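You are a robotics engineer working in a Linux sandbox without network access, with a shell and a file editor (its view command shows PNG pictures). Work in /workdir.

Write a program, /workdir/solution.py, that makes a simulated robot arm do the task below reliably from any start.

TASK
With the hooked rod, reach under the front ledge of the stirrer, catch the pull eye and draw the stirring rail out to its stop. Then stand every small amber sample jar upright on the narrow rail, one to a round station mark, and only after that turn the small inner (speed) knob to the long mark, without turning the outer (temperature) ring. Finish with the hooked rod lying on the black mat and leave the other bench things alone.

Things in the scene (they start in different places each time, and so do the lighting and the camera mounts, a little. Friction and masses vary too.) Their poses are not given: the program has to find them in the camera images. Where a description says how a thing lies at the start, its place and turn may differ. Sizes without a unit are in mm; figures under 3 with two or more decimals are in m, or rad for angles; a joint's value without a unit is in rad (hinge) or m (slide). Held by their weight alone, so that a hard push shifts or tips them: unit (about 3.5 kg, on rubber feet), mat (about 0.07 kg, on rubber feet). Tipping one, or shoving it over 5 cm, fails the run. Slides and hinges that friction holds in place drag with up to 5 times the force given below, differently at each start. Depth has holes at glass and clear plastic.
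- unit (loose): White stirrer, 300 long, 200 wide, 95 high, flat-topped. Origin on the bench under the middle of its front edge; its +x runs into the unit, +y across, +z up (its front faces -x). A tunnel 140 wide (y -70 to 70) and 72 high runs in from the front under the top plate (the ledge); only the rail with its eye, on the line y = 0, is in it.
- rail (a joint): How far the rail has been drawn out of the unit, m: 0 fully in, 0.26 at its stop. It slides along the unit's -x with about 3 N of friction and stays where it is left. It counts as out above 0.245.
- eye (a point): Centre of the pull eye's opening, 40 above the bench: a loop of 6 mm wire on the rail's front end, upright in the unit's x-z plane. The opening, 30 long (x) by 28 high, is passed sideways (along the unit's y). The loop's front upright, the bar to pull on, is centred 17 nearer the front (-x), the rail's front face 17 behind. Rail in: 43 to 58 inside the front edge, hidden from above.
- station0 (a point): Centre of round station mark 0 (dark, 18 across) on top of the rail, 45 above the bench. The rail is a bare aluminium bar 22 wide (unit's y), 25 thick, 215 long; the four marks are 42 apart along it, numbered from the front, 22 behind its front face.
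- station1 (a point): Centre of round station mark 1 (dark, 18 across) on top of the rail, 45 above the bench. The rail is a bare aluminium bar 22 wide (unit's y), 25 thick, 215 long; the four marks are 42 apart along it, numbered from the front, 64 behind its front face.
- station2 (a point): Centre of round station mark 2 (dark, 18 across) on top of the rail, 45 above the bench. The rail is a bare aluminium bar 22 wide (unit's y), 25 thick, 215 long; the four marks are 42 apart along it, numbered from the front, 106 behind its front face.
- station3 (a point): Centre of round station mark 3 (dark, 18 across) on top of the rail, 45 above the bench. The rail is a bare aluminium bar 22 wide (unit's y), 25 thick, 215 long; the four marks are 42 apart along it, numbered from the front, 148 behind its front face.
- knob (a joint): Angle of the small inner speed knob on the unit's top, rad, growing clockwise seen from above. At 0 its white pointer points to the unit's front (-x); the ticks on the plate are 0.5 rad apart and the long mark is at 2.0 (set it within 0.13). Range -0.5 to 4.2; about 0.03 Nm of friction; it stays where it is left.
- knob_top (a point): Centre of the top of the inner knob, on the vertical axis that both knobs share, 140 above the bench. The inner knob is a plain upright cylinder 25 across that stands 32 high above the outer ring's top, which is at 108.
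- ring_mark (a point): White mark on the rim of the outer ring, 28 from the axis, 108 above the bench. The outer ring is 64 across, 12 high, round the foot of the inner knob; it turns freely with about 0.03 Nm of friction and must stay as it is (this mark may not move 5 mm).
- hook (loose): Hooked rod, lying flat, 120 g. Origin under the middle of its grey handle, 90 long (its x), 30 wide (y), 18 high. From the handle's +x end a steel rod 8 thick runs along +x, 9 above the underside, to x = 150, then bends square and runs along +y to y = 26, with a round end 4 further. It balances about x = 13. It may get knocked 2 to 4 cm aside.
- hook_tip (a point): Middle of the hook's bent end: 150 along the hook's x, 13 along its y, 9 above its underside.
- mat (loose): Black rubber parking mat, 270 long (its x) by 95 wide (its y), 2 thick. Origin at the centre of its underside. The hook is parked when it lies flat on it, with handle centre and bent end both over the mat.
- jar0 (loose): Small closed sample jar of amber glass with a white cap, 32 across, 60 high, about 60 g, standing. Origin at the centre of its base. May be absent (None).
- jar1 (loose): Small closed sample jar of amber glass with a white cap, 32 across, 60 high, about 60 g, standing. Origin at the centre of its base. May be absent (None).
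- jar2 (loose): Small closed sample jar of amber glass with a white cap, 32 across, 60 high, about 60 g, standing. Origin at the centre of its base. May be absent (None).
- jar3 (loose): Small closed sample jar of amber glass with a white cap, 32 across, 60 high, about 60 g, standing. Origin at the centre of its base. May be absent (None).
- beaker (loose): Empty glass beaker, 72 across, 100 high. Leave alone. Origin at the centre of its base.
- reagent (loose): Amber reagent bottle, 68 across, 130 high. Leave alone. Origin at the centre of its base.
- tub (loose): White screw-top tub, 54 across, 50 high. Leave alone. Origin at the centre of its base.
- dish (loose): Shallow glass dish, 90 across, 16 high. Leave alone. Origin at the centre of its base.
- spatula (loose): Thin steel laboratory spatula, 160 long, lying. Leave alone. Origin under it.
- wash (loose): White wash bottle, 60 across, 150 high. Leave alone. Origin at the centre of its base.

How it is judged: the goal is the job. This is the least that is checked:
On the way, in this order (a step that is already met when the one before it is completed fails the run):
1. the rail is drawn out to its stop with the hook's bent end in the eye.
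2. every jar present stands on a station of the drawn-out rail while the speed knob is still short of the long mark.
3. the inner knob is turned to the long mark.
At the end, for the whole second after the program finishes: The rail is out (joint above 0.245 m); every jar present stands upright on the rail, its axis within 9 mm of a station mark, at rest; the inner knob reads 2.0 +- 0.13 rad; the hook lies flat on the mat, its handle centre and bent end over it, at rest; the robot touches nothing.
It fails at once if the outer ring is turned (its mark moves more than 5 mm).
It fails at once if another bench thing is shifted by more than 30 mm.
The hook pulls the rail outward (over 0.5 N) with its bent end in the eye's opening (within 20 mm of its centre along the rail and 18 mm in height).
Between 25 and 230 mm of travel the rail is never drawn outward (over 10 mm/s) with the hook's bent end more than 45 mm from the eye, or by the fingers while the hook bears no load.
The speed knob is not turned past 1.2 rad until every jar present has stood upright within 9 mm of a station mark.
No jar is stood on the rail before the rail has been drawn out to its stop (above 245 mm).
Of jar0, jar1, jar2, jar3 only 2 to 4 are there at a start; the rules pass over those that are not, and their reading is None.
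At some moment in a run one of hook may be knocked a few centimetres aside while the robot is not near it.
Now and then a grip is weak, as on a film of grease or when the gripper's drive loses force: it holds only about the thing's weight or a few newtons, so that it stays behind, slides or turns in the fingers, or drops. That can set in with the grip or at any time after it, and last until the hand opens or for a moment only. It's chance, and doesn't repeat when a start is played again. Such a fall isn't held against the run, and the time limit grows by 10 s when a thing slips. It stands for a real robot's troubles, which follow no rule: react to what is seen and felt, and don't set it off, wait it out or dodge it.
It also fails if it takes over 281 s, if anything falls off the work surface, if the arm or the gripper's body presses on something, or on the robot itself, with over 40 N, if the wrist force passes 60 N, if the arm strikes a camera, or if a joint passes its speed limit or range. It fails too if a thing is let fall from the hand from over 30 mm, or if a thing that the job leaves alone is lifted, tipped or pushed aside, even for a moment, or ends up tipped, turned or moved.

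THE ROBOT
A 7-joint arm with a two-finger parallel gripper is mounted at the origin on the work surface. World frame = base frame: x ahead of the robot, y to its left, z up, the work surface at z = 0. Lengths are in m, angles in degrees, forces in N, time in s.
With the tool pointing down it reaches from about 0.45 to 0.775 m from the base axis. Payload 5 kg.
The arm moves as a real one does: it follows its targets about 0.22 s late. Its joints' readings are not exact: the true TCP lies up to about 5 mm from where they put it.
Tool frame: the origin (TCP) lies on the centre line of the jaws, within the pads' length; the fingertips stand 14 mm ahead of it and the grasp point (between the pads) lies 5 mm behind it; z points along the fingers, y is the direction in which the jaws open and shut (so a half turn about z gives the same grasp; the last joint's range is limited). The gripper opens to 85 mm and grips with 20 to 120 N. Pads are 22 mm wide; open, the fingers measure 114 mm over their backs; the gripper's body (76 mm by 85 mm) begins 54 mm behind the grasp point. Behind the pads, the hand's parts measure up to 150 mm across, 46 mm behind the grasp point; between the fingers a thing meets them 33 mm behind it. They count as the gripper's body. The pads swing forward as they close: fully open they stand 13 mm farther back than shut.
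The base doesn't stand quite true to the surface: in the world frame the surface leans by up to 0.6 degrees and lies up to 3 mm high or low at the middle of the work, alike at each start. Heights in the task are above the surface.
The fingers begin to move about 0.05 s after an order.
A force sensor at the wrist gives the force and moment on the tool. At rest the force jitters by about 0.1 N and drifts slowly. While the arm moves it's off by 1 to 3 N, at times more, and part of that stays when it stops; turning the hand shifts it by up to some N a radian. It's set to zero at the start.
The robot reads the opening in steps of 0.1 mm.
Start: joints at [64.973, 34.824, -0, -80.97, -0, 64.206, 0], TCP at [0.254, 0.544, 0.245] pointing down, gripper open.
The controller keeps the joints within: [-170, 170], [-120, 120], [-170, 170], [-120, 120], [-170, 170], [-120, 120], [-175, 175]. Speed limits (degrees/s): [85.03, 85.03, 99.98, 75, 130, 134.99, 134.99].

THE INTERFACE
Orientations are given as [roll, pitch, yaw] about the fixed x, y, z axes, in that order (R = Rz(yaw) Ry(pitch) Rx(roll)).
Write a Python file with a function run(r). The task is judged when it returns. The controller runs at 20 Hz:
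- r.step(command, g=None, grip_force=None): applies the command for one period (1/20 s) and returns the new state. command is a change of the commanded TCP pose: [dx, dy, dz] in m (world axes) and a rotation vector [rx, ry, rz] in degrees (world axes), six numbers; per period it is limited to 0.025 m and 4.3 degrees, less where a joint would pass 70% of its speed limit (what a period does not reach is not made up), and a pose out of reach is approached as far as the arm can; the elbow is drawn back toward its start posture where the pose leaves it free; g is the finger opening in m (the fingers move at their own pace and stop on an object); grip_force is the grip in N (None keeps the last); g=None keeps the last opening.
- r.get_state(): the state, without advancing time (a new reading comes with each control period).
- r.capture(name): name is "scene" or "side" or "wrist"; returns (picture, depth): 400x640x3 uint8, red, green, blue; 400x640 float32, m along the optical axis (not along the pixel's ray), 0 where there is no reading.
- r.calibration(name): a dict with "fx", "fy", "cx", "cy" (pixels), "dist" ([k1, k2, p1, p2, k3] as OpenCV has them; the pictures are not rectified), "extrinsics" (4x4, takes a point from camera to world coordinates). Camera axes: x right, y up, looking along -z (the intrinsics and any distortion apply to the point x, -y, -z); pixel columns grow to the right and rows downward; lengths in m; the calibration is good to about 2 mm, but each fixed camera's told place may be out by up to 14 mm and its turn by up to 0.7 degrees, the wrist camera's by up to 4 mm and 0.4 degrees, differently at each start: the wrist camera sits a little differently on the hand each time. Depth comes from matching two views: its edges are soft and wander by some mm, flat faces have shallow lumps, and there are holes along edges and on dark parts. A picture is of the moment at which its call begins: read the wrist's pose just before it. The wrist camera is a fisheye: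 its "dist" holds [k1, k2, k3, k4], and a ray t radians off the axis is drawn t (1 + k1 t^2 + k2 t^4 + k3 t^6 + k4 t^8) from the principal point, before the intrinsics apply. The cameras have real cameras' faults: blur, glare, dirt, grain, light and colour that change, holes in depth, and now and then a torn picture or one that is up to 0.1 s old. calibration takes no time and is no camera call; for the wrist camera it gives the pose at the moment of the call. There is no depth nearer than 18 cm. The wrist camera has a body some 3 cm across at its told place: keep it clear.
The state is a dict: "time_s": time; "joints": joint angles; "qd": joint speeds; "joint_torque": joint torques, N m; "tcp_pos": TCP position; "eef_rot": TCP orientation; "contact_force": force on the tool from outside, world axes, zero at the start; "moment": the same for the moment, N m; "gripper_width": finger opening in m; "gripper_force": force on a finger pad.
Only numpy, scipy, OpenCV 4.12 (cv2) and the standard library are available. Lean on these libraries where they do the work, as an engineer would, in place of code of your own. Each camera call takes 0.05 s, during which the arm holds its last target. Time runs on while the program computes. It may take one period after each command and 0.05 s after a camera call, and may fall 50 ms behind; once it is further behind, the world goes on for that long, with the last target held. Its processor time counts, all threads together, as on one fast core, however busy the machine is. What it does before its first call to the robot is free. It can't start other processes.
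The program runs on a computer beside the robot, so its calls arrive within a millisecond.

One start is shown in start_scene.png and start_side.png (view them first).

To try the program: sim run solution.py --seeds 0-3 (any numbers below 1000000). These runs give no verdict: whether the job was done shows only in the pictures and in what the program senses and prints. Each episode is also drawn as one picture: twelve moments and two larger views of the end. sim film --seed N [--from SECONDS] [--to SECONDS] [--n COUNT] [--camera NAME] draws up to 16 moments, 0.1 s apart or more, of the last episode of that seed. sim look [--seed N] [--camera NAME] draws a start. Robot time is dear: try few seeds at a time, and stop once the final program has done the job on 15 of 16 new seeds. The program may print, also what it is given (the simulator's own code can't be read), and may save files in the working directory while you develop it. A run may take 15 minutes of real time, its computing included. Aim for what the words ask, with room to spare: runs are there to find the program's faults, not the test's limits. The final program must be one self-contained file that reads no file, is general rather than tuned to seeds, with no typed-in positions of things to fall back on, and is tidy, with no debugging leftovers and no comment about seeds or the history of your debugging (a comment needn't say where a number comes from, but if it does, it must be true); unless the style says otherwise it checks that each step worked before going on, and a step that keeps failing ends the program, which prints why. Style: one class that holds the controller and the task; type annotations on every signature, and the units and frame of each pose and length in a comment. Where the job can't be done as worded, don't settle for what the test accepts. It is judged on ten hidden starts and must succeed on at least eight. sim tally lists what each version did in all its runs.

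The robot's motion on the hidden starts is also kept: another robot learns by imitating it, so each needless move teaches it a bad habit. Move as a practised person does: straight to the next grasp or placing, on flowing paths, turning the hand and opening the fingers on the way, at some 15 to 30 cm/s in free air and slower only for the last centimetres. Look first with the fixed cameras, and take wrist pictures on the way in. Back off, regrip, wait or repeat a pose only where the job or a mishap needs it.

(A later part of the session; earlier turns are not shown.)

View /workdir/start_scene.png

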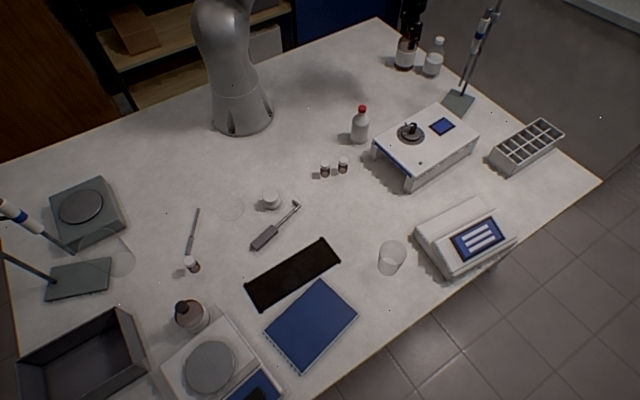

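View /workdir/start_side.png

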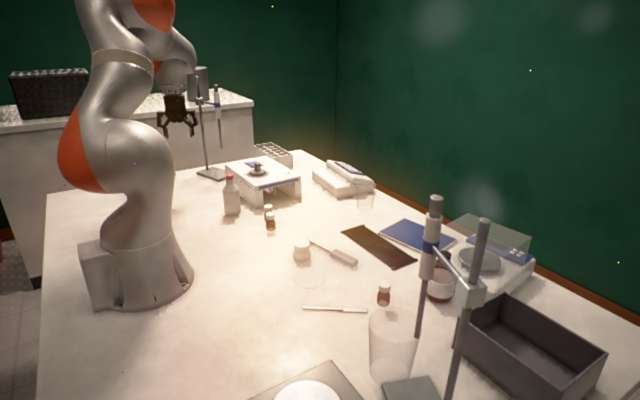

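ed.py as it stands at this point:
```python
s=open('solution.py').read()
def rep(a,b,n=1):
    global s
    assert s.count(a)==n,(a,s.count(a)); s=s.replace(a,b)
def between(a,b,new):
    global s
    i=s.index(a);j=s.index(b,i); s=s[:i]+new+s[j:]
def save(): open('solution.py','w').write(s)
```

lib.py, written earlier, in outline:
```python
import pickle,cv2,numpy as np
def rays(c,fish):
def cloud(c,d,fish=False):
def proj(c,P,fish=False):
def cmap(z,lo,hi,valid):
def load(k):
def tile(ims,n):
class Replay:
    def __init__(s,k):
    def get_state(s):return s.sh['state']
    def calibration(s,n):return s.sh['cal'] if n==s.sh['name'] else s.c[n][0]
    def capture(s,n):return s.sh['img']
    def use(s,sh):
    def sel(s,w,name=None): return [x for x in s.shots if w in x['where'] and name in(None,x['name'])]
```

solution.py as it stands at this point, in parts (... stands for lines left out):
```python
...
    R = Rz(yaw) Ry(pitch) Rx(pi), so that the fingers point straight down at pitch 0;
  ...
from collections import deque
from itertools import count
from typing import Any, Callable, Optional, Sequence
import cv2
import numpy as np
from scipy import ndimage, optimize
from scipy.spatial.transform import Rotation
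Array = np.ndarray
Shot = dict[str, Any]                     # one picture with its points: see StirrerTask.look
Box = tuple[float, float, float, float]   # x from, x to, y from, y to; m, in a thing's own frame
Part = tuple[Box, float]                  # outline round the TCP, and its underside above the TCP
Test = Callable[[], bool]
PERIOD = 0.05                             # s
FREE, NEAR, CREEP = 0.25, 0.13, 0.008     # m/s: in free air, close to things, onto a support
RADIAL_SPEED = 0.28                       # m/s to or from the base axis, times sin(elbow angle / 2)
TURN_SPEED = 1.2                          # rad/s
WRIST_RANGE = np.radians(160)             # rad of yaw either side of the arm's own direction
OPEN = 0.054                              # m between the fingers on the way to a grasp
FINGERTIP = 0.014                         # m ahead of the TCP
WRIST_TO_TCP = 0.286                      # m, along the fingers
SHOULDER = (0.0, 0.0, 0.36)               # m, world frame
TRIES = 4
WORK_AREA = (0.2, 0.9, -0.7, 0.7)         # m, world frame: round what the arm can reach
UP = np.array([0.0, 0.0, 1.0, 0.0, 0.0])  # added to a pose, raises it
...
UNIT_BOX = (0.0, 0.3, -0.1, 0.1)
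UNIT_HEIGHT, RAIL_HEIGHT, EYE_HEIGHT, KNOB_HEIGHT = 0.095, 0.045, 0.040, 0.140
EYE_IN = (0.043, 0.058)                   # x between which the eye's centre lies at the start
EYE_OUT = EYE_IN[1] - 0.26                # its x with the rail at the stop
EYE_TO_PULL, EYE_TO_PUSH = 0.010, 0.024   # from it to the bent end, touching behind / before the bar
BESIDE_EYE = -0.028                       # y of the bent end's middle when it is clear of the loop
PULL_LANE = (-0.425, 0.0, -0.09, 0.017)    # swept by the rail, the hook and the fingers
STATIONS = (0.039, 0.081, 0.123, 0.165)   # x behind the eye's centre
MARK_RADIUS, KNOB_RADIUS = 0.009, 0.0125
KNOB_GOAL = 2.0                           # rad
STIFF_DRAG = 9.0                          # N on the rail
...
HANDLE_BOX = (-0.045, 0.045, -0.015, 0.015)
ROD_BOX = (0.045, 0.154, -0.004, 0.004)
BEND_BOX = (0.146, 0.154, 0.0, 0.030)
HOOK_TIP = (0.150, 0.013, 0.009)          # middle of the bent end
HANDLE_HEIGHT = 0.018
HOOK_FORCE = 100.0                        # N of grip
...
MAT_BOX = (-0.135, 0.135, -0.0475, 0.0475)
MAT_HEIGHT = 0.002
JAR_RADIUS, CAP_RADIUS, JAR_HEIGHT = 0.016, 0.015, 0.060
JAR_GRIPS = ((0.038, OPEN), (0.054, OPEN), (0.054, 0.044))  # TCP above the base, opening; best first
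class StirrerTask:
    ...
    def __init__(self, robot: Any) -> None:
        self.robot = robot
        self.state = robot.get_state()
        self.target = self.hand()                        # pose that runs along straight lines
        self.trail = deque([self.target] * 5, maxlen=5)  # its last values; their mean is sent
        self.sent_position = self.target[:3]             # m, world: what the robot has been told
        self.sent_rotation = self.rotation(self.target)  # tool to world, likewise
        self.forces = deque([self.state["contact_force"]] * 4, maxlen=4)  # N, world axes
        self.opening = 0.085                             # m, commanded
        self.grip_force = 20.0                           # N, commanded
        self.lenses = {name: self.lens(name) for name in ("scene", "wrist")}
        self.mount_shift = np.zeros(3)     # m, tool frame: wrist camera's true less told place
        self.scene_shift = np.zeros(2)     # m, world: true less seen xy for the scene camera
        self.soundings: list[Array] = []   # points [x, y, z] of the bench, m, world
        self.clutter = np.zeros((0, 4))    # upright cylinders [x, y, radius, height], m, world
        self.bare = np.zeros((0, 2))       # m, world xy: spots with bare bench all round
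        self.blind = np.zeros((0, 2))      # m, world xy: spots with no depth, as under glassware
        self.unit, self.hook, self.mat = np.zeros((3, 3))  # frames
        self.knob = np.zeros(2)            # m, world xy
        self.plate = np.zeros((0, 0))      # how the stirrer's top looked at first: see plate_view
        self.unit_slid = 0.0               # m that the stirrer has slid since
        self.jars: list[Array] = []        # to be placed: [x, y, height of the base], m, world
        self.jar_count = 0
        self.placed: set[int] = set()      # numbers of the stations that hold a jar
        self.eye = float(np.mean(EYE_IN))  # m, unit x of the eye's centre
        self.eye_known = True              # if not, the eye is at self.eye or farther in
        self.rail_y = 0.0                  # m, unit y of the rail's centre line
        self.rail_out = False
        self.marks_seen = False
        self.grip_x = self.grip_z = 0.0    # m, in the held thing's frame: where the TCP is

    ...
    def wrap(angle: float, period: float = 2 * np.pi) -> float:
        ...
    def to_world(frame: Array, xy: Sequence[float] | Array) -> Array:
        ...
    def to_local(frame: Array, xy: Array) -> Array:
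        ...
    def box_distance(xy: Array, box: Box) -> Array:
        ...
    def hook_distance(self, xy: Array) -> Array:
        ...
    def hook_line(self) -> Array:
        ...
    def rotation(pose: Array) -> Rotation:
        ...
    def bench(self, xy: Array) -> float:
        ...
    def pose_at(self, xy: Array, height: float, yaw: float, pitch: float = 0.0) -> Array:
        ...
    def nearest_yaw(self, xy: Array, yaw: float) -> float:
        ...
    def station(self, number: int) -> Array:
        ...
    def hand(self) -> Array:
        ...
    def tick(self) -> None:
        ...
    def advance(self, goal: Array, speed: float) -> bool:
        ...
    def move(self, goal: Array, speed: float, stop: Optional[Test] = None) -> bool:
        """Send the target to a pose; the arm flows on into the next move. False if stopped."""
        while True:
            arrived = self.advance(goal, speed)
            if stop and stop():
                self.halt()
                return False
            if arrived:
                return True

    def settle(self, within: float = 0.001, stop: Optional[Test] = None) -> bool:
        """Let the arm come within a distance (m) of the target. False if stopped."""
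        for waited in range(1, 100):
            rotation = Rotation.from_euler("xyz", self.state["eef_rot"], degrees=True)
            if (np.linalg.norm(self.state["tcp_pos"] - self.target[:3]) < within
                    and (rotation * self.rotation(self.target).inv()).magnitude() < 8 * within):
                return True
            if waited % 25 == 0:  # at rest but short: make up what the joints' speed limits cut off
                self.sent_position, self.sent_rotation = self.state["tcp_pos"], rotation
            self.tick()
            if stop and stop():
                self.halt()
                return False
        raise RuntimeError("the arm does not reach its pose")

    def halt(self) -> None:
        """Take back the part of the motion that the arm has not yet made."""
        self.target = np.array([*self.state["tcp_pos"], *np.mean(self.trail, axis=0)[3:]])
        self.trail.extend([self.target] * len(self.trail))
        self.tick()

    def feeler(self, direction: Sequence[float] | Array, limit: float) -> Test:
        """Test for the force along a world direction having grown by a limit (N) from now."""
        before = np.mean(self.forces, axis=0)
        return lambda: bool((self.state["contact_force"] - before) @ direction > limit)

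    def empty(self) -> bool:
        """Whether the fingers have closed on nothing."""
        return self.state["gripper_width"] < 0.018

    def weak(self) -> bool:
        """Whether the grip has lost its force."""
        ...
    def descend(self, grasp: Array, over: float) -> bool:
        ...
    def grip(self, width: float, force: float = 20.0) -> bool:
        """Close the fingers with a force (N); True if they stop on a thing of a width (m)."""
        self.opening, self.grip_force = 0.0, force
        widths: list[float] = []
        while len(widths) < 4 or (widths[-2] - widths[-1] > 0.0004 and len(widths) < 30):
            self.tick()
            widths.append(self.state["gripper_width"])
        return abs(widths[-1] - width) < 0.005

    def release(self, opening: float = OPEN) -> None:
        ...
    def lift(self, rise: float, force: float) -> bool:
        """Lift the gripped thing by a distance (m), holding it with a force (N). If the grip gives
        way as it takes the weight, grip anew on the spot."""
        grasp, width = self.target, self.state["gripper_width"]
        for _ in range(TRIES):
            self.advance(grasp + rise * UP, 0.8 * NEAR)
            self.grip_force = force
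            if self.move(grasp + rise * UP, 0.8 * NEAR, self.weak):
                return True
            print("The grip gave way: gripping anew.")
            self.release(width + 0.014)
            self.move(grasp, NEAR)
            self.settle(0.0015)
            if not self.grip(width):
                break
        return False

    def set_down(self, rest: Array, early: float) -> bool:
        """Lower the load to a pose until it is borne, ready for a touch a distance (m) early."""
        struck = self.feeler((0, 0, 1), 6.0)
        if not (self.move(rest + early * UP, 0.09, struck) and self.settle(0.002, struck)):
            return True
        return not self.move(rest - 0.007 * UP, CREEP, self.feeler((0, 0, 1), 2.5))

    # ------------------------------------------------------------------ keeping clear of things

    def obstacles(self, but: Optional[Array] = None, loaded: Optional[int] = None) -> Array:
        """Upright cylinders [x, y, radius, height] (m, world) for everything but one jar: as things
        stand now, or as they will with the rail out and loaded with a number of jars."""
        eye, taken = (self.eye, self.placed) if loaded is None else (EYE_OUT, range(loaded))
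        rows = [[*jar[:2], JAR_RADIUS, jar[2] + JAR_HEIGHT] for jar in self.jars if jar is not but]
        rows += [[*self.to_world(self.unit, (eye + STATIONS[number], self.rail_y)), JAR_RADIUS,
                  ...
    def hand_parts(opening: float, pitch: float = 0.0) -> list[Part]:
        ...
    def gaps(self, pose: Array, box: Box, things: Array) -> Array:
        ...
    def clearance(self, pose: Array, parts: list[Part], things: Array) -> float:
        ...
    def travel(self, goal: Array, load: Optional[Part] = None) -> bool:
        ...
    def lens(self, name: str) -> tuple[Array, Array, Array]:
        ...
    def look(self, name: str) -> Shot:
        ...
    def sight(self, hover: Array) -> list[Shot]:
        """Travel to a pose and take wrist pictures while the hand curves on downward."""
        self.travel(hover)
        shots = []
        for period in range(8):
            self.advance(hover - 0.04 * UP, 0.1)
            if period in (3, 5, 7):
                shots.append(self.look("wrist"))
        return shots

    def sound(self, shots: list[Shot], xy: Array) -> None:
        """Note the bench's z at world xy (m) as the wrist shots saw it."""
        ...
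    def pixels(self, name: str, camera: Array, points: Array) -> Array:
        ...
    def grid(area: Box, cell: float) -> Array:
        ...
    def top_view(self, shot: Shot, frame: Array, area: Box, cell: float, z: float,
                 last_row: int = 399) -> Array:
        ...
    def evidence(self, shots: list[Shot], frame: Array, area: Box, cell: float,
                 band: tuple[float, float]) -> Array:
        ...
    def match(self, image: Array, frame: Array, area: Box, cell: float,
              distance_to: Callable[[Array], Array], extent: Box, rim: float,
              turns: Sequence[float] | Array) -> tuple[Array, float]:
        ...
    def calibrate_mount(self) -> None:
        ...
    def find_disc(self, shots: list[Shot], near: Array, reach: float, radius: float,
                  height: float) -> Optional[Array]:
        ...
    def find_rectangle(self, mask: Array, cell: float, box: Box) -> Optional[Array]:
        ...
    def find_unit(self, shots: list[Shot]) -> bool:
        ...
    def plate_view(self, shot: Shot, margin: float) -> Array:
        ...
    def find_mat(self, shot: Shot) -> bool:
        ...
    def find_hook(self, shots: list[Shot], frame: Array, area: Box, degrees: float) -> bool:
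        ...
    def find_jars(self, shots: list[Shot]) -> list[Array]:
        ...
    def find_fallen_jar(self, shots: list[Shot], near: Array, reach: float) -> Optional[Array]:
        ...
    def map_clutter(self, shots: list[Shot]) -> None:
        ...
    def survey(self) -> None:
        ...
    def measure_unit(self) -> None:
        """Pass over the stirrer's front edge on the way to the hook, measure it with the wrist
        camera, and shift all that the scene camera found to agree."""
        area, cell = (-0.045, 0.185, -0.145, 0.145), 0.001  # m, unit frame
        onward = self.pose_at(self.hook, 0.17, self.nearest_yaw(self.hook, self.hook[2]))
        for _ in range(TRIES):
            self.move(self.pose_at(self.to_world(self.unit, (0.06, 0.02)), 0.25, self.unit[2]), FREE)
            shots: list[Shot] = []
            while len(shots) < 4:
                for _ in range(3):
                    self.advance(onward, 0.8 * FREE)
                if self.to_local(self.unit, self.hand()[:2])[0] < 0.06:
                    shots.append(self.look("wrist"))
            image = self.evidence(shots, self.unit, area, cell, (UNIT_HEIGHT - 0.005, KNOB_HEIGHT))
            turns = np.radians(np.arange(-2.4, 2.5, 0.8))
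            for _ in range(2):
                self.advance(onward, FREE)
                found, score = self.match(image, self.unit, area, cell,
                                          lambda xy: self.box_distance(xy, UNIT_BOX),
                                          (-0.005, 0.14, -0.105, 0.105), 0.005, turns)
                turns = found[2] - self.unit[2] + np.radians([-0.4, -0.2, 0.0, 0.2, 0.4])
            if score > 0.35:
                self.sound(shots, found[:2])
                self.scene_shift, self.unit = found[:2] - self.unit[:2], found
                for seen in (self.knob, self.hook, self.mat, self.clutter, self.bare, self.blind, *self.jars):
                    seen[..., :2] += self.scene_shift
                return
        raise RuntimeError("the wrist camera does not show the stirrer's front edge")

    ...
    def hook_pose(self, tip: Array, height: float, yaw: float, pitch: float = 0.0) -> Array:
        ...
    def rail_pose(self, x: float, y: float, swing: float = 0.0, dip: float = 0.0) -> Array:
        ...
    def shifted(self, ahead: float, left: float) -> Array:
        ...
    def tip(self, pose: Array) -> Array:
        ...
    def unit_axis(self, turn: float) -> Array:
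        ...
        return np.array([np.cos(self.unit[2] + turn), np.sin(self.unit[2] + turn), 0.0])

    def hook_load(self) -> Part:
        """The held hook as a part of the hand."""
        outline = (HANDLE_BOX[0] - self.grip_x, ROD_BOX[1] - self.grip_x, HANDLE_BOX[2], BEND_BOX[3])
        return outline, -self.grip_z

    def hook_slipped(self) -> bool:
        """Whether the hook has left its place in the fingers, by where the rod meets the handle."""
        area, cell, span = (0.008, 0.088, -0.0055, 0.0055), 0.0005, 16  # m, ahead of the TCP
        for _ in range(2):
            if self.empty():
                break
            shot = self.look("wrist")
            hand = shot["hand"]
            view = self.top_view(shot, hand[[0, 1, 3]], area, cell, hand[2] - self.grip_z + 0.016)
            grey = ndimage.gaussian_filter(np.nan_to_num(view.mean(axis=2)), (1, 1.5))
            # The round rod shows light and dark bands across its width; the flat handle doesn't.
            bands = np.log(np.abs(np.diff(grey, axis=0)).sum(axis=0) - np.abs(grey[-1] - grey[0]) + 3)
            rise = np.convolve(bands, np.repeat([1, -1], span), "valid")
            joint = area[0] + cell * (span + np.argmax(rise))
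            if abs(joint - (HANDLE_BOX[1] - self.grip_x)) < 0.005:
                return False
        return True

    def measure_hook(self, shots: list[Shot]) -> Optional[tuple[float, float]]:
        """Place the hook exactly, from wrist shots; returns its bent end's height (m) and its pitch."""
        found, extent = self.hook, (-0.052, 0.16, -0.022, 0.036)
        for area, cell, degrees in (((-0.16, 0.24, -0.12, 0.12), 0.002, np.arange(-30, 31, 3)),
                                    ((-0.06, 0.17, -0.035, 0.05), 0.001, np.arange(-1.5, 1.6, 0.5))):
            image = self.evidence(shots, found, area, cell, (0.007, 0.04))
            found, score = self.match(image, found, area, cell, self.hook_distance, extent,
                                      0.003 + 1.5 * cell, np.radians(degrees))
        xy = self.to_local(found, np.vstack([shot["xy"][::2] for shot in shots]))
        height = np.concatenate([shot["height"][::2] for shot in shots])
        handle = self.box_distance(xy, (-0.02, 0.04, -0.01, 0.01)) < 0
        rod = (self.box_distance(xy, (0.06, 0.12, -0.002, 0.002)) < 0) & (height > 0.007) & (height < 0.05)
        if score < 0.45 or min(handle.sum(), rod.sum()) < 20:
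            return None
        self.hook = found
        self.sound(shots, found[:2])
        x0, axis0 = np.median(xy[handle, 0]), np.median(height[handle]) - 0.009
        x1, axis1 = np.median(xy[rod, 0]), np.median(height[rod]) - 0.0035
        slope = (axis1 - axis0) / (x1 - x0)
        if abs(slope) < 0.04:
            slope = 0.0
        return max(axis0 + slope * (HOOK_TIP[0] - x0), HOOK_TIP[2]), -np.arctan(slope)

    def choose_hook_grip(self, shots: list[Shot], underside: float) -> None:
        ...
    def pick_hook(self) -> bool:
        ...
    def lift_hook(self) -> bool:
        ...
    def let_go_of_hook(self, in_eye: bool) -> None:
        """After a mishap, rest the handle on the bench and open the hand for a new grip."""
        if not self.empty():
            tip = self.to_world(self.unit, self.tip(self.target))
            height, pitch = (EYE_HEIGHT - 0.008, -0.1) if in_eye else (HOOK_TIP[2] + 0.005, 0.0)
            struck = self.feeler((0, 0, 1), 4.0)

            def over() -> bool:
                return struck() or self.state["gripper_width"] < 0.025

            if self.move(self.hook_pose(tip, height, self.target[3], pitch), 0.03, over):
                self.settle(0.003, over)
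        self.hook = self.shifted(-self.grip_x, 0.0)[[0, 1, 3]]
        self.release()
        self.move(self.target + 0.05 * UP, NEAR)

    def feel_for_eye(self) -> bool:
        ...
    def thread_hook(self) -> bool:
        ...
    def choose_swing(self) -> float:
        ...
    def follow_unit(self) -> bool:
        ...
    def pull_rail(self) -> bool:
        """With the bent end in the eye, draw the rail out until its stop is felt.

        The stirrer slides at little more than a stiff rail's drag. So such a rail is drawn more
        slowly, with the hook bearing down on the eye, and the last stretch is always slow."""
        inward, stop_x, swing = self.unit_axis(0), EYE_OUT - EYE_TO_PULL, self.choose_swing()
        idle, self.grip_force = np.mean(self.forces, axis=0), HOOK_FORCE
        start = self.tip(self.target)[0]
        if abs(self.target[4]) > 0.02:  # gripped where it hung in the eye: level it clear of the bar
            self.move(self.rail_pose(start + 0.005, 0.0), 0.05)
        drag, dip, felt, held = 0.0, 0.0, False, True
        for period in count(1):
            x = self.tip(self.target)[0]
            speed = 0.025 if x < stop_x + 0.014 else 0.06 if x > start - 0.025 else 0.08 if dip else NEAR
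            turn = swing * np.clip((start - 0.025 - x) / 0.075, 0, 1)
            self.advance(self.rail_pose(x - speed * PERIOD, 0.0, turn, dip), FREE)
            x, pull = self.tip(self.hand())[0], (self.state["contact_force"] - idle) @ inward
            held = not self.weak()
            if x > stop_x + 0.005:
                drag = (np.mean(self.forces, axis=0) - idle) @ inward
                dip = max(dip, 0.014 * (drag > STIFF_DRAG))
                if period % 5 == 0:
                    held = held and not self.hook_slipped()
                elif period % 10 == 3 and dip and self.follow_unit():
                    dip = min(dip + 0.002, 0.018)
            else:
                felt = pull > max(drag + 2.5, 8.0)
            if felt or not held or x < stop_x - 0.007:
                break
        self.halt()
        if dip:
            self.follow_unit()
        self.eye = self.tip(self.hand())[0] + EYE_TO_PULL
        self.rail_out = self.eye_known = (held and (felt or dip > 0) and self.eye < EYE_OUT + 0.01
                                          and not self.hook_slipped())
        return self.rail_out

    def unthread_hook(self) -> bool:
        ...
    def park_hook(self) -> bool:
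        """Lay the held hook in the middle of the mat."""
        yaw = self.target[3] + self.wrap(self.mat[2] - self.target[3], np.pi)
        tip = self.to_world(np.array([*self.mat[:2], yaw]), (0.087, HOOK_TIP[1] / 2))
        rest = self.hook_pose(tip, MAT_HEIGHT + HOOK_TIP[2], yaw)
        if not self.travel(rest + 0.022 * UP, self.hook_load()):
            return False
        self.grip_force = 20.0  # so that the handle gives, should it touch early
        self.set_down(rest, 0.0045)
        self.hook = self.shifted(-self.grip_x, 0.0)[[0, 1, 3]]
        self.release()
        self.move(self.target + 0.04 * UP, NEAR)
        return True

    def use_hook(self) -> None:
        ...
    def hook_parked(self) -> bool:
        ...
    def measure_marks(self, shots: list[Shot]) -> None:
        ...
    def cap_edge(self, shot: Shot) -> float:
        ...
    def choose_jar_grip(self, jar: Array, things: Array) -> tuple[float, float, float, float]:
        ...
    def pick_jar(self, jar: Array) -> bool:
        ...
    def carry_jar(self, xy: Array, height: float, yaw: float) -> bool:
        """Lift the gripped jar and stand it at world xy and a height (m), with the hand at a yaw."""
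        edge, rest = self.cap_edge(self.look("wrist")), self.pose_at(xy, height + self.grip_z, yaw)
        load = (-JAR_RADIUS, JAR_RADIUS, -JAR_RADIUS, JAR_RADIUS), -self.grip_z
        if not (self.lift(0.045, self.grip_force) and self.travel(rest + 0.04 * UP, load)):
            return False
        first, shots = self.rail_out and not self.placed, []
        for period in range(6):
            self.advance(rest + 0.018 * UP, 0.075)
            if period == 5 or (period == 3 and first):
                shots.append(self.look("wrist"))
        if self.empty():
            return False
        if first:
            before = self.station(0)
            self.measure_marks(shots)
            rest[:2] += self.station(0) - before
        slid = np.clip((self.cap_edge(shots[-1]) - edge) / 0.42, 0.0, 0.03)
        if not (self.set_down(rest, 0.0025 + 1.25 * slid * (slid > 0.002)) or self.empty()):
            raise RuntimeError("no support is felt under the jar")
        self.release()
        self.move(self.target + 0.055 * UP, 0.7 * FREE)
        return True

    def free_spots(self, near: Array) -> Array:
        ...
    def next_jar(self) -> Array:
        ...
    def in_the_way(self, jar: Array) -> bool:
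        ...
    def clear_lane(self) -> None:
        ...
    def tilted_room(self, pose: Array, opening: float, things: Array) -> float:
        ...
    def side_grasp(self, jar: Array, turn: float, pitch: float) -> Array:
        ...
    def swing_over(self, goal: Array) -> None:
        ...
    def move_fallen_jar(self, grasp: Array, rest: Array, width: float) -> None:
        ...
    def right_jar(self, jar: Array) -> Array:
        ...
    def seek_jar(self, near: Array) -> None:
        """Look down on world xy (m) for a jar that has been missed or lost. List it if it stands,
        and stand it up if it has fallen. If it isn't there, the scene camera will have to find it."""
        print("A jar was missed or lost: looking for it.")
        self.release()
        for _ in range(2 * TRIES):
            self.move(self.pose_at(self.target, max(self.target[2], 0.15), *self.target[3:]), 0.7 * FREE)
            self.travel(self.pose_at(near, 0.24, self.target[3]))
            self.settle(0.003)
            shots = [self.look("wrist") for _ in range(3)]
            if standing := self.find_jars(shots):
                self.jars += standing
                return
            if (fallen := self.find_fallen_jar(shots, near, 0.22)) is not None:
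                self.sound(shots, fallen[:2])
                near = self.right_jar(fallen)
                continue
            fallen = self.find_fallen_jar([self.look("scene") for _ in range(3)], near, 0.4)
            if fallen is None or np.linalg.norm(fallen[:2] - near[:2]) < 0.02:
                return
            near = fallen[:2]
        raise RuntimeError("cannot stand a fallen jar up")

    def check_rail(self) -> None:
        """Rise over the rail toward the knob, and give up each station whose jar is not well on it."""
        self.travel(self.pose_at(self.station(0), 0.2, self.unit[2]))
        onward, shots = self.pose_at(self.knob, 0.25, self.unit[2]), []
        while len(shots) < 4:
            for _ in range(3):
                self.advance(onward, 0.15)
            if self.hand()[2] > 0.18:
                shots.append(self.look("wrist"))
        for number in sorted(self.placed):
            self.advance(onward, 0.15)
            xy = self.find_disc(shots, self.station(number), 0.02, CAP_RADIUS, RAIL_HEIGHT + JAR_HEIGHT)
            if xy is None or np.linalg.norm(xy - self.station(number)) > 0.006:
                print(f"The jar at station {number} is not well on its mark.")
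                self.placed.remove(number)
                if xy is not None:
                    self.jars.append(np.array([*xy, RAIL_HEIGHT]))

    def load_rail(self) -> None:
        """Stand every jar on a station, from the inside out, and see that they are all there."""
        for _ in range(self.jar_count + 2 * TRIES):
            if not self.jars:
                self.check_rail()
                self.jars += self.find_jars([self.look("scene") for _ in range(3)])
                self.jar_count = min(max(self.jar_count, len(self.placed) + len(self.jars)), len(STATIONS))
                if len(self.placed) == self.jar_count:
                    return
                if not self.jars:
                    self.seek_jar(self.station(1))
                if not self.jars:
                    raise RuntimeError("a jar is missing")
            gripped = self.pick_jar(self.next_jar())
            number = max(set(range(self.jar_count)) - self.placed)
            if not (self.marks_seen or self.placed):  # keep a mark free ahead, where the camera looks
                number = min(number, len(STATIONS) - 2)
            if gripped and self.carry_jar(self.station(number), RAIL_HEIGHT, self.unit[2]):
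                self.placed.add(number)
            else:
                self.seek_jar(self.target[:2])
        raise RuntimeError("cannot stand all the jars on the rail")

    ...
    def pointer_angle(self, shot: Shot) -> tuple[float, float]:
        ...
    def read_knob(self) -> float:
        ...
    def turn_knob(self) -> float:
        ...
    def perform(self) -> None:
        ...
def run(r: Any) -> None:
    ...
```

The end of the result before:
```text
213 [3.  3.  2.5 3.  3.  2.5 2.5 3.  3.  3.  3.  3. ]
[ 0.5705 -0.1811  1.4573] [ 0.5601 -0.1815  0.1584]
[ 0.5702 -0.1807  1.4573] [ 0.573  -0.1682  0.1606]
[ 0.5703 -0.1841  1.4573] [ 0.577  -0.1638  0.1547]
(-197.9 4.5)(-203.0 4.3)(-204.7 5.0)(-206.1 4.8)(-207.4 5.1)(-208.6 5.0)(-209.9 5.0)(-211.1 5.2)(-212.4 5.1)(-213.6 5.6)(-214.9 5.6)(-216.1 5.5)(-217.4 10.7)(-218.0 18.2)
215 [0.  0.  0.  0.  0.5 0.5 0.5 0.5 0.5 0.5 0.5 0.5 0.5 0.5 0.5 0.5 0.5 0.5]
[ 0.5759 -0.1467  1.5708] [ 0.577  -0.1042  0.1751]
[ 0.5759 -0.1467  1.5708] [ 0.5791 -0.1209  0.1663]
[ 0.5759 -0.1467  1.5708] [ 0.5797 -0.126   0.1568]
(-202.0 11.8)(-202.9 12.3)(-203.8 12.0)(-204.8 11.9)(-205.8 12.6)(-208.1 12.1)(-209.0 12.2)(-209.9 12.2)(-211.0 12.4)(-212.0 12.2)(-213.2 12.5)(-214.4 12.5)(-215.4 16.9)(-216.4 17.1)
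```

```bash
cd /workdir && cat > e1.py <<'EOF'
from ed import *
between('    def hook_slipped(','    def measure_hook','''    def seen_grip_x(self) -> float:
        """Where the TCP is along the held hook (m, hook frame), by where the wrist camera shows the
        rod to meet the handle."""
        area, cell, span = (0.008, 0.088, -0.0055, 0.0055), 0.0005, 16  # m, ahead of the TCP
        shot = self.look("wrist")
        view = self.top_view(shot, shot["hand"][[0, 1, 3]], area, cell, shot["hand"][2] - self.grip_z + 0.016)
        grey = ndimage.gaussian_filter(np.nan_to_num(view.mean(axis=2)), (1, 1.5))
        # The round rod shows light and dark bands across its width; the flat handle doesn't.
        bands = np.log(np.abs(np.diff(grey, axis=0)).sum(axis=0) - np.abs(grey[-1] - grey[0]) + 3)
        rise = np.convolve(bands, np.repeat([1, -1], span), "valid")
        return HANDLE_BOX[1] - area[0] - cell * (span + int(np.argmax(rise)))

    def hook_slipped(self) -> bool:
        """Whether the hook has left its place in the fingers."""
        return self.empty() or all(abs(self.seen_grip_x() - self.grip_x) > 0.005 for _ in range(2))

''')
rep('''            return False
        for _ in range(TRIES):
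            if self.hook_slipped() or''','''            return False
        if abs((seen := self.seen_grip_x()) - self.grip_x) < 0.007:
            self.grip_x = seen
        for _ in range(TRIES):
            if self.hook_slipped() or''')
rep("x < stop_x - 0.007:","x < stop_x - 0.009:")
save()
EOF
python3 e1.py; awk 'length>110{print FNR": "length": "$0}' solution.py; cat > ends.py <<'EOF'
import cv2,sys,glob,numpy as np,os
from lib import tile
ims=[]
for s in range(int(sys.argv[1]),int(sys.argv[2])+1):
    p=sorted(glob.glob(f'pics/film_*_{s}.png'),key=os.path.getmtime)[-1]
    im=cv2.imread(p)[675+140:1125-60,600+100:1200-40]
    im=np.clip(im*(170/np.percentile(im,75)),0,255).astype(np.uint8); im=cv2.resize(im,None,fx=1.4,fy=1.4,interpolation=cv2.INTER_CUBIC)
    cv2.putText(im,str(s),(5,25),0,0.8,(0,255,255),2); ims.append(im)
cv2.imwrite(sys.argv[3],tile(ims,2))
EOF
python3 ends.py 100 107 pics/a.png; python3 ends.py 108 115 pics/b.png
```

View /workdir/pics/a.png

View /workdir/pics/b.png

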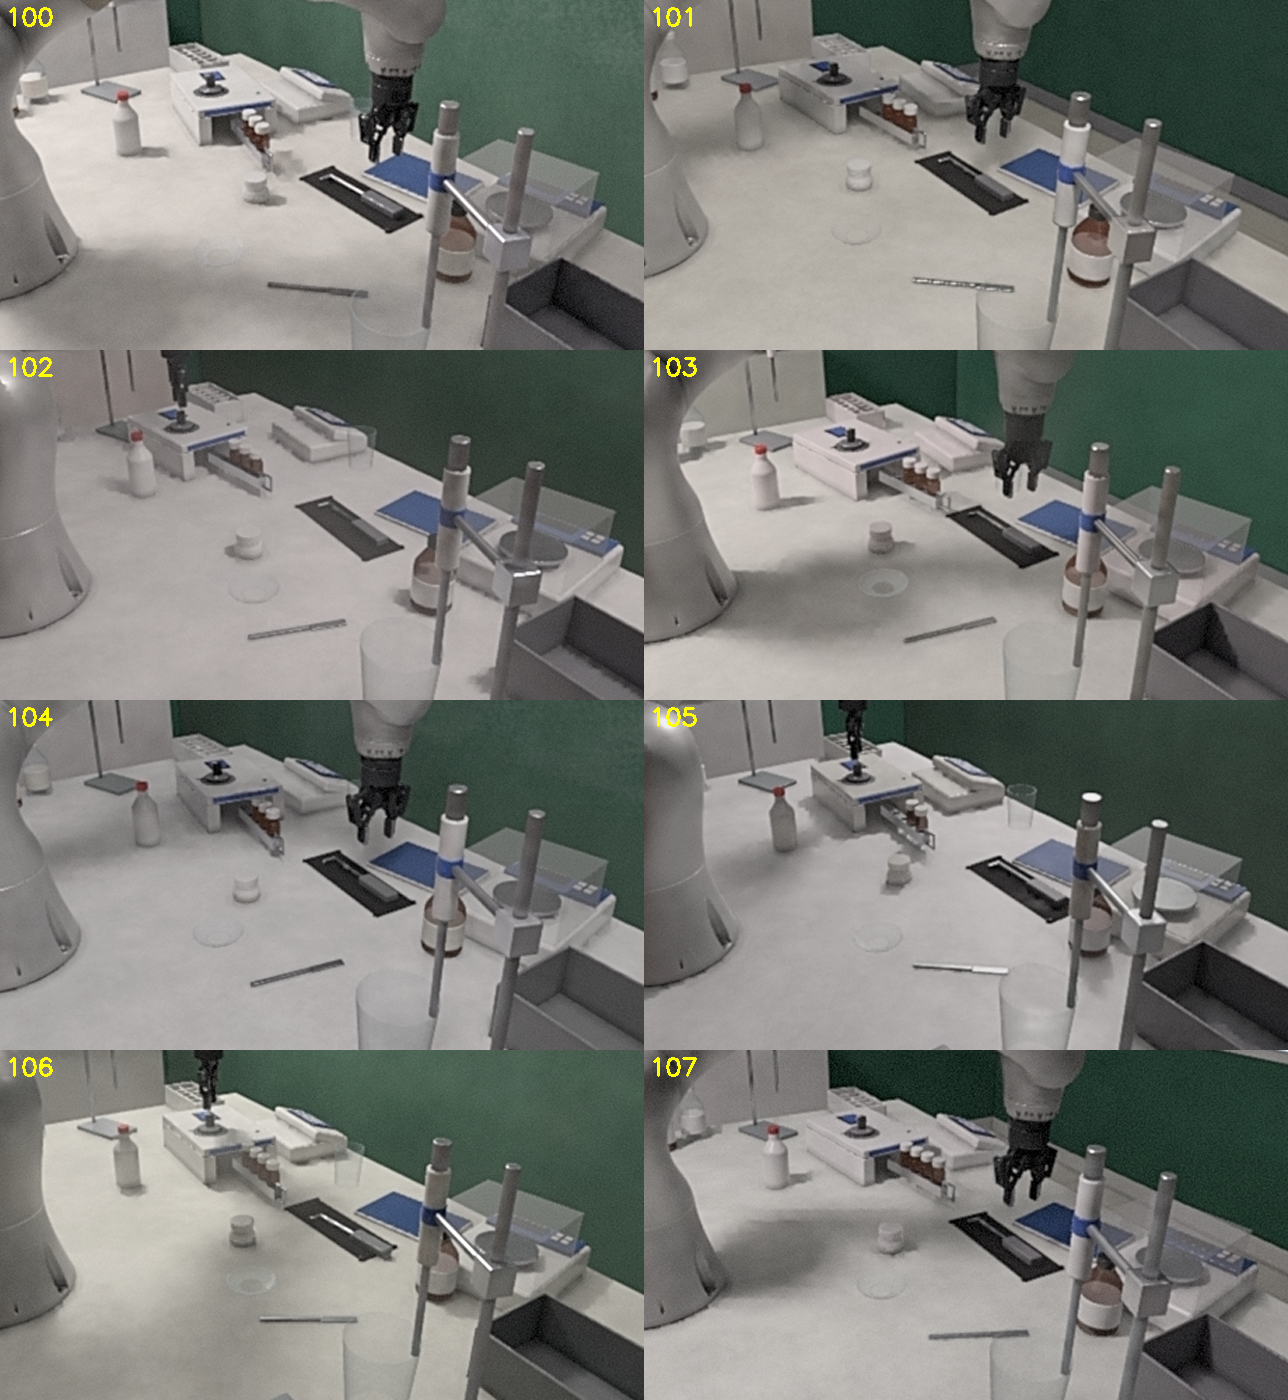

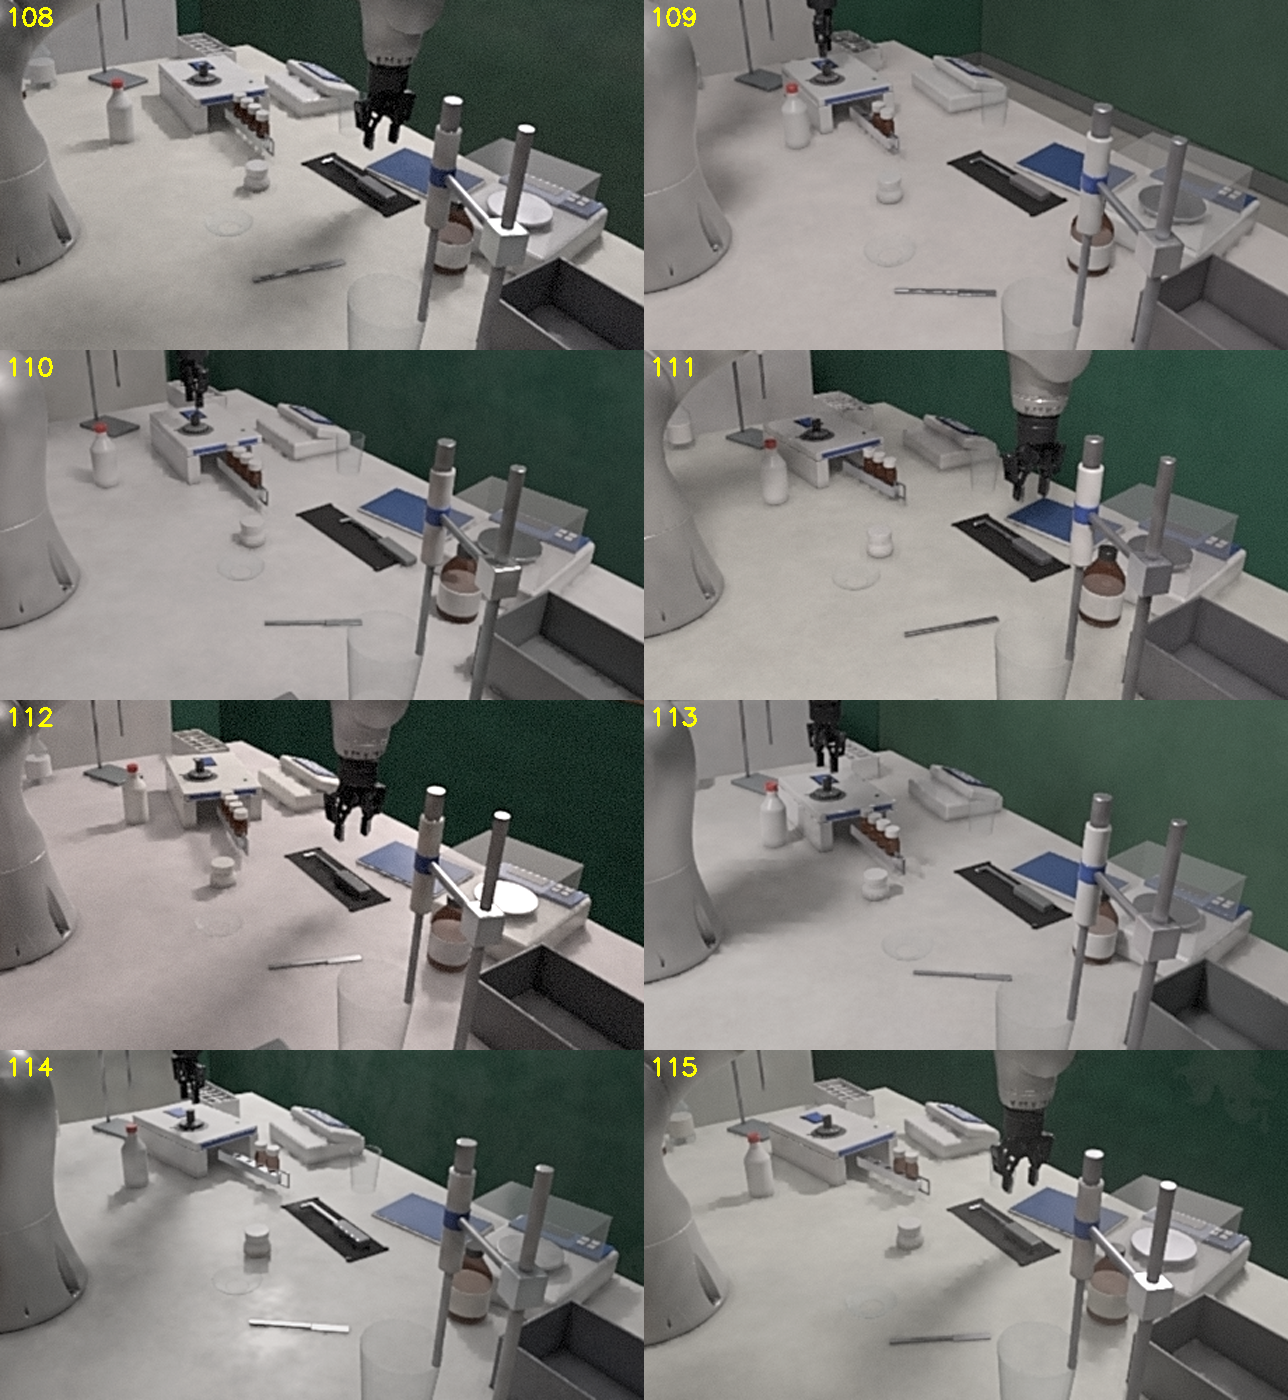

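```bash
cd /workdir && sim film --seed 110 --from 55.1 --to 55.2 --n 1 --camera scene; sim film --seed 106 --from 55.2 --to 55.3 --n 1 --camera scene; python3 -c "
import cv2,glob,os,numpy as np
o=[]
for s in (110,106):
    p=sorted(glob.glob(f'pics/part_*_{s}.png'),key=os.path.getmtime)[-1]; im=cv2.imread(p); print(im.shape); h,w=im.shape[:2]
    o.append(im)
cv2.imwrite('pics/a.png',np.vstack(o))"
```

View /workdir/pics/a.png

```text
picture: /workdir/pics/part_8_110.png
picture: /workdir/pics/part_9_106.png
(450, 1200, 3)
(450, 1200, 3)
```

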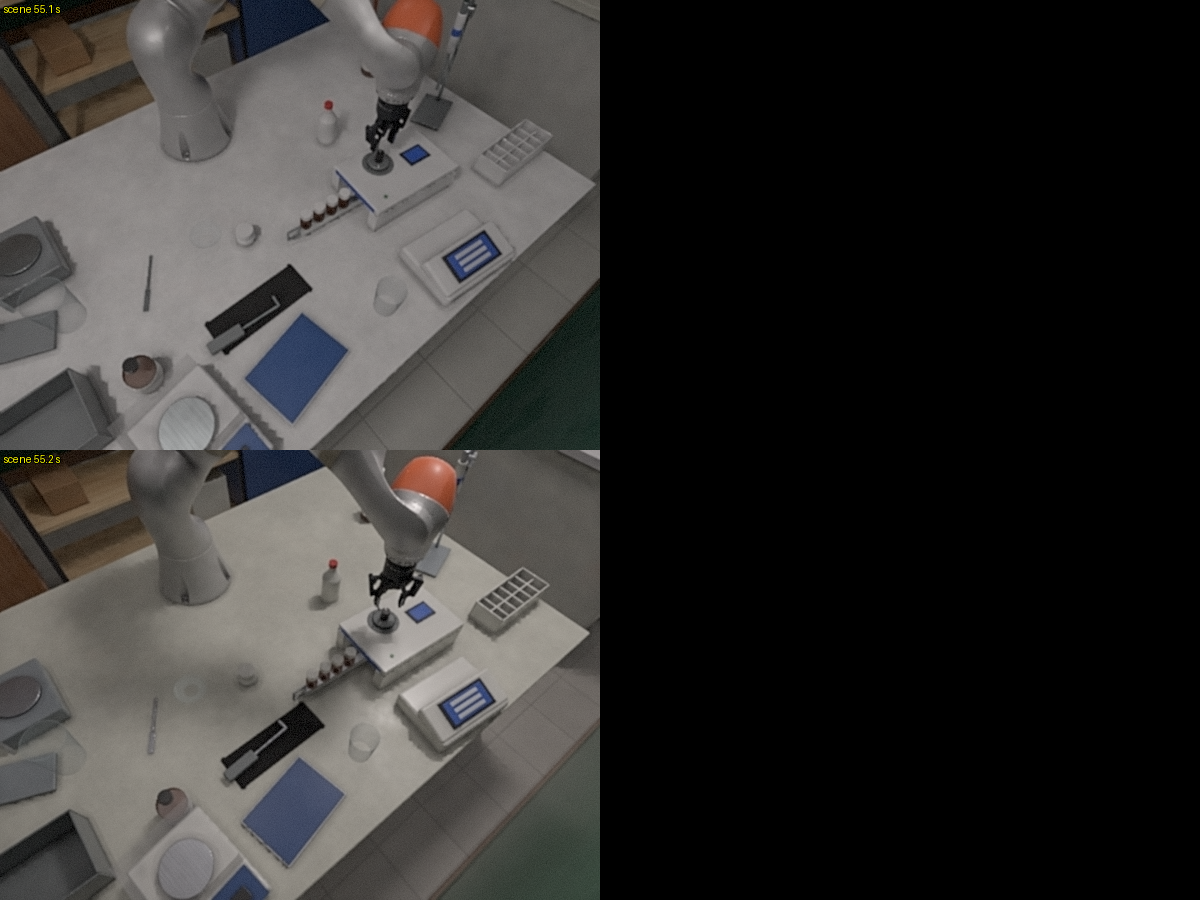

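```bash
cd /workdir && python3 -m pyflakes solution.py; md5sum solution.py; sim run solution.py --seeds 200-205; sim tally | tail -1
```

```text
c6421a4dafa938041f37ee67d67e9055  solution.py
seed 200: ran (57.01 s, 0.21 s of it while the program computed)
  peaks (forces smoothed over 0.04 s; joint_speed as a share of its limit): {'wrist_N': 20.68, 'joint_speed': 0.56}
  printed:
    Done: rail out, 4 jars on it, knob at 2.00 rad, hook parked.
seed 201: ran (57.13 s, 0.28 s of it while the program computed)
  peaks (forces smoothed over 0.04 s; joint_speed as a share of its limit): {'wrist_N': 24.07, 'joint_speed': 0.52}
  printed:
    The grip gave way: gripping anew.
    The hook is not well on the mat: parking it again.
    Done: rail out, 3 jars on it, knob at 1.98 rad, hook parked.
seed 202: ran (59.84 s, 0.14 s of it while the program computed)
  peaks (forces smoothed over 0.04 s; joint_speed as a share of its limit): {'wrist_N': 25.51, 'joint_speed': 0.48}
  printed:
    The hook is not well on the mat: parking it again.
    The hook is not well on the mat: parking it again.
    Done: rail out, 2 jars on it, knob at 2.00 rad, hook parked.
seed 203: ran (48.34 s, 0.14 s of it while the program computed)
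  peaks (forces smoothed over 0.04 s; joint_speed as a share of its limit): {'wrist_N': 22.09, 'joint_speed': 0.56}
  printed:
    The grip gave way: gripping anew.
    Done: rail out, 3 jars on it, knob at 2.00 rad, hook parked.
seed 204: ran (50.53 s, 0.12 s of it while the program computed)
  peaks (forces smoothed over 0.04 s; joint_speed as a share of its limit): {'wrist_N': 20.82, 'joint_speed': 0.54}
  printed:
    The grip gave way: gripping anew.
    Done: rail out, 3 jars on it, knob at 2.00 rad, hook parked.
seed 205: ran (41.2 s, 0.15 s of it while the program computed)
  peaks (forces smoothed over 0.04 s; joint_speed as a share of its limit): {'wrist_N': 23.14, 'joint_speed': 0.51}
  printed:
    Done: rail out, 2 jars on it, knob at 2.00 rad, hook parked.
seed 200 drawn, picture: /workdir/pics/film_69_200.png
seed 201 drawn, picture: /workdir/pics/film_69_201.png
seed 202 drawn, picture: /workdir/pics/film_69_202.png
seed 203 drawn, picture: /workdir/pics/film_69_203.png
seed 204 drawn, picture: /workdir/pics/film_69_204.png
seed 205 drawn, picture: /workdir/pics/film_69_205.png
6 run
version 27, solution.py as it stands: 6 runs, on seeds 200-205; peak wrist force 26 N, highest fall 4 mm, largest shift of a thing to be left alone 3 mm
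```

```bash
cd /workdir && sim film --seed 202 --from 38 --to 59.8 --n 16 --camera wrist; cp $(ls -t pics/part_*_202.png | head -1) pics/a.png
```

View /workdir/pics/a.png

```text
picture: /workdir/pics/part_10_202.png
```

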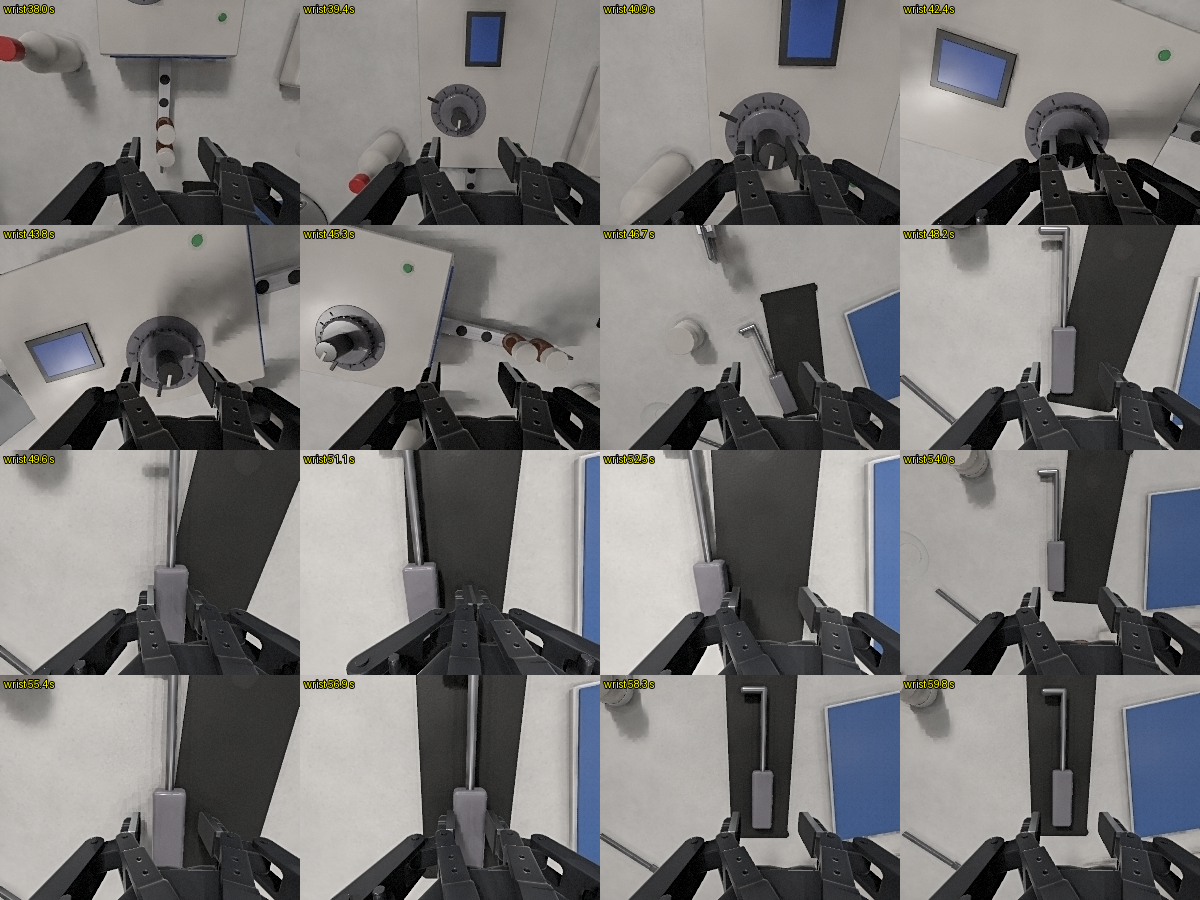

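```bash
cd /workdir && cp solution.py v27.txt && cat > e1.py <<'EOF'
from ed import *
rep('''        """Whether the fingers have closed on nothing."""
        return self.state["gripper_width"] < 0.018
''','''        """Whether the fingers are closing past the thing that they should hold."""
        return self.state["gripper_width"] < self.held_width - 0.005
''')
rep('''        self.grip_force = 20.0                           # N, commanded
''','''        self.grip_force = 20.0                           # N, commanded
        self.held_width = 0.0                            # m, of the thing last gripped
''')
rep('''        self.opening, self.grip_force = 0.0, force
''','''        self.opening, self.grip_force, self.held_width = 0.0, force, width
''')
rep('''        grasp, width = self.target, self.state["gripper_width"]
''','''        grasp, width = self.target, self.held_width
''')
between('    def feeler(','    def empty(','''    def feeler(self, direction: Sequence[float] | Array, limit: float, holding: bool = False) -> Test:
        """Test for the force along a world direction having grown by a limit (N) from now,
        or, if a thing is being held, for its loss."""
        before = np.mean(self.forces, axis=0)
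        return lambda: (self.state["contact_force"] - before) @ direction > limit or (holding and self.empty())

''')
between('    def set_down(','    # ------------------------------------------------------------------ keeping','''    def set_down(self, rest: Array, early: float) -> bool:
        """Lower the load to a pose until it is borne, ready for a touch a distance (m) early.
        False if the load is lost on the way."""
        struck = self.feeler((0, 0, 1), 6.0, holding=True)
        if self.move(rest + early * UP, 0.09, struck) and self.settle(0.002, struck):
            if self.move(rest - 0.007 * UP, CREEP, self.feeler((0, 0, 1), 2.5, holding=True)):
                print("No support is felt under the load.")
        return not self.empty()

''')
rep('''            struck = self.feeler((0, 0, 1), 4.0)

            def over() -> bool:
                return struck() or self.state["gripper_width"] < 0.025

''','''            over = self.feeler((0, 0, 1), 4.0, holding=True)
''')
rep('''        self.set_down(rest, 0.0045)
''','''        if not self.set_down(rest, 0.0045):
            return False
''')
rep('''                shots.append(self.look("wrist"))
        if self.empty():
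            return False
''','''                shots.append(self.look("wrist"))
            if self.empty():
                self.halt()
                return False
''')
rep('''        if not (self.set_down(rest, 0.0025 + 1.25 * slid * (slid > 0.002)) or self.empty()):
            raise RuntimeError("no support is felt under the jar")
''','''        if not self.set_down(rest, 0.0025 + 1.25 * slid * (slid > 0.002)):
            return False
''')
rep('''            if standing := self.find_jars(shots):
                self.jars += standing
                return
''','''            if standing := self.find_jars(shots):
                self.jars += standing
                return
            if self.rail_out and any(self.inspect_station(shots, number)
                                     for number in set(range(len(STATIONS))) - self.placed):
                return
''')
between('''            xy = self.find_disc(shots, self.station(number), 0.02''','    def load_rail','''            self.inspect_station(shots, number)
            if number not in self.placed:
                print(f"The jar at station {number} is not well on its mark.")

''')
rep('''    def check_rail(''','''    def inspect_station(self, shots: list[Shot], number: int) -> bool:
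        """Whether wrist shots show a jar on the rail near a station. It counts as placed if it is
        well on the mark, and is listed to be placed again if not."""
        self.placed.discard(number)
        xy = self.find_disc(shots, self.station(number), 0.02, CAP_RADIUS, RAIL_HEIGHT + JAR_HEIGHT)
        if xy is None:
            return False
        if np.linalg.norm(xy - self.station(number)) < 0.006:
            self.placed.add(number)
        else:
            self.jars.append(np.array([*xy, RAIL_HEIGHT]))
        return True

    def check_rail(''')
rep('''                print("No support is felt under the load.")
''','''                raise RuntimeError("no support is felt under the load")
''')
save()
EOF
python3 e1.py; python3 -m pyflakes solution.py; awk 'length>110{print FNR": "length": "$0}' solution.py; grep -n "set_down" solution.py
```

```text
229: 111:         return lambda: (self.state["contact_force"] - before) @ direction > limit or (holding and self.empty())
284:    def set_down(self, rest: Array, early: float) -> bool:
965:        if not self.set_down(rest, 0.0045):
1087:        if not self.set_down(rest, 0.0025 + 1.25 * slid * (slid > 0.002)):
1167:                self.set_down(rest, 0.006)
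```

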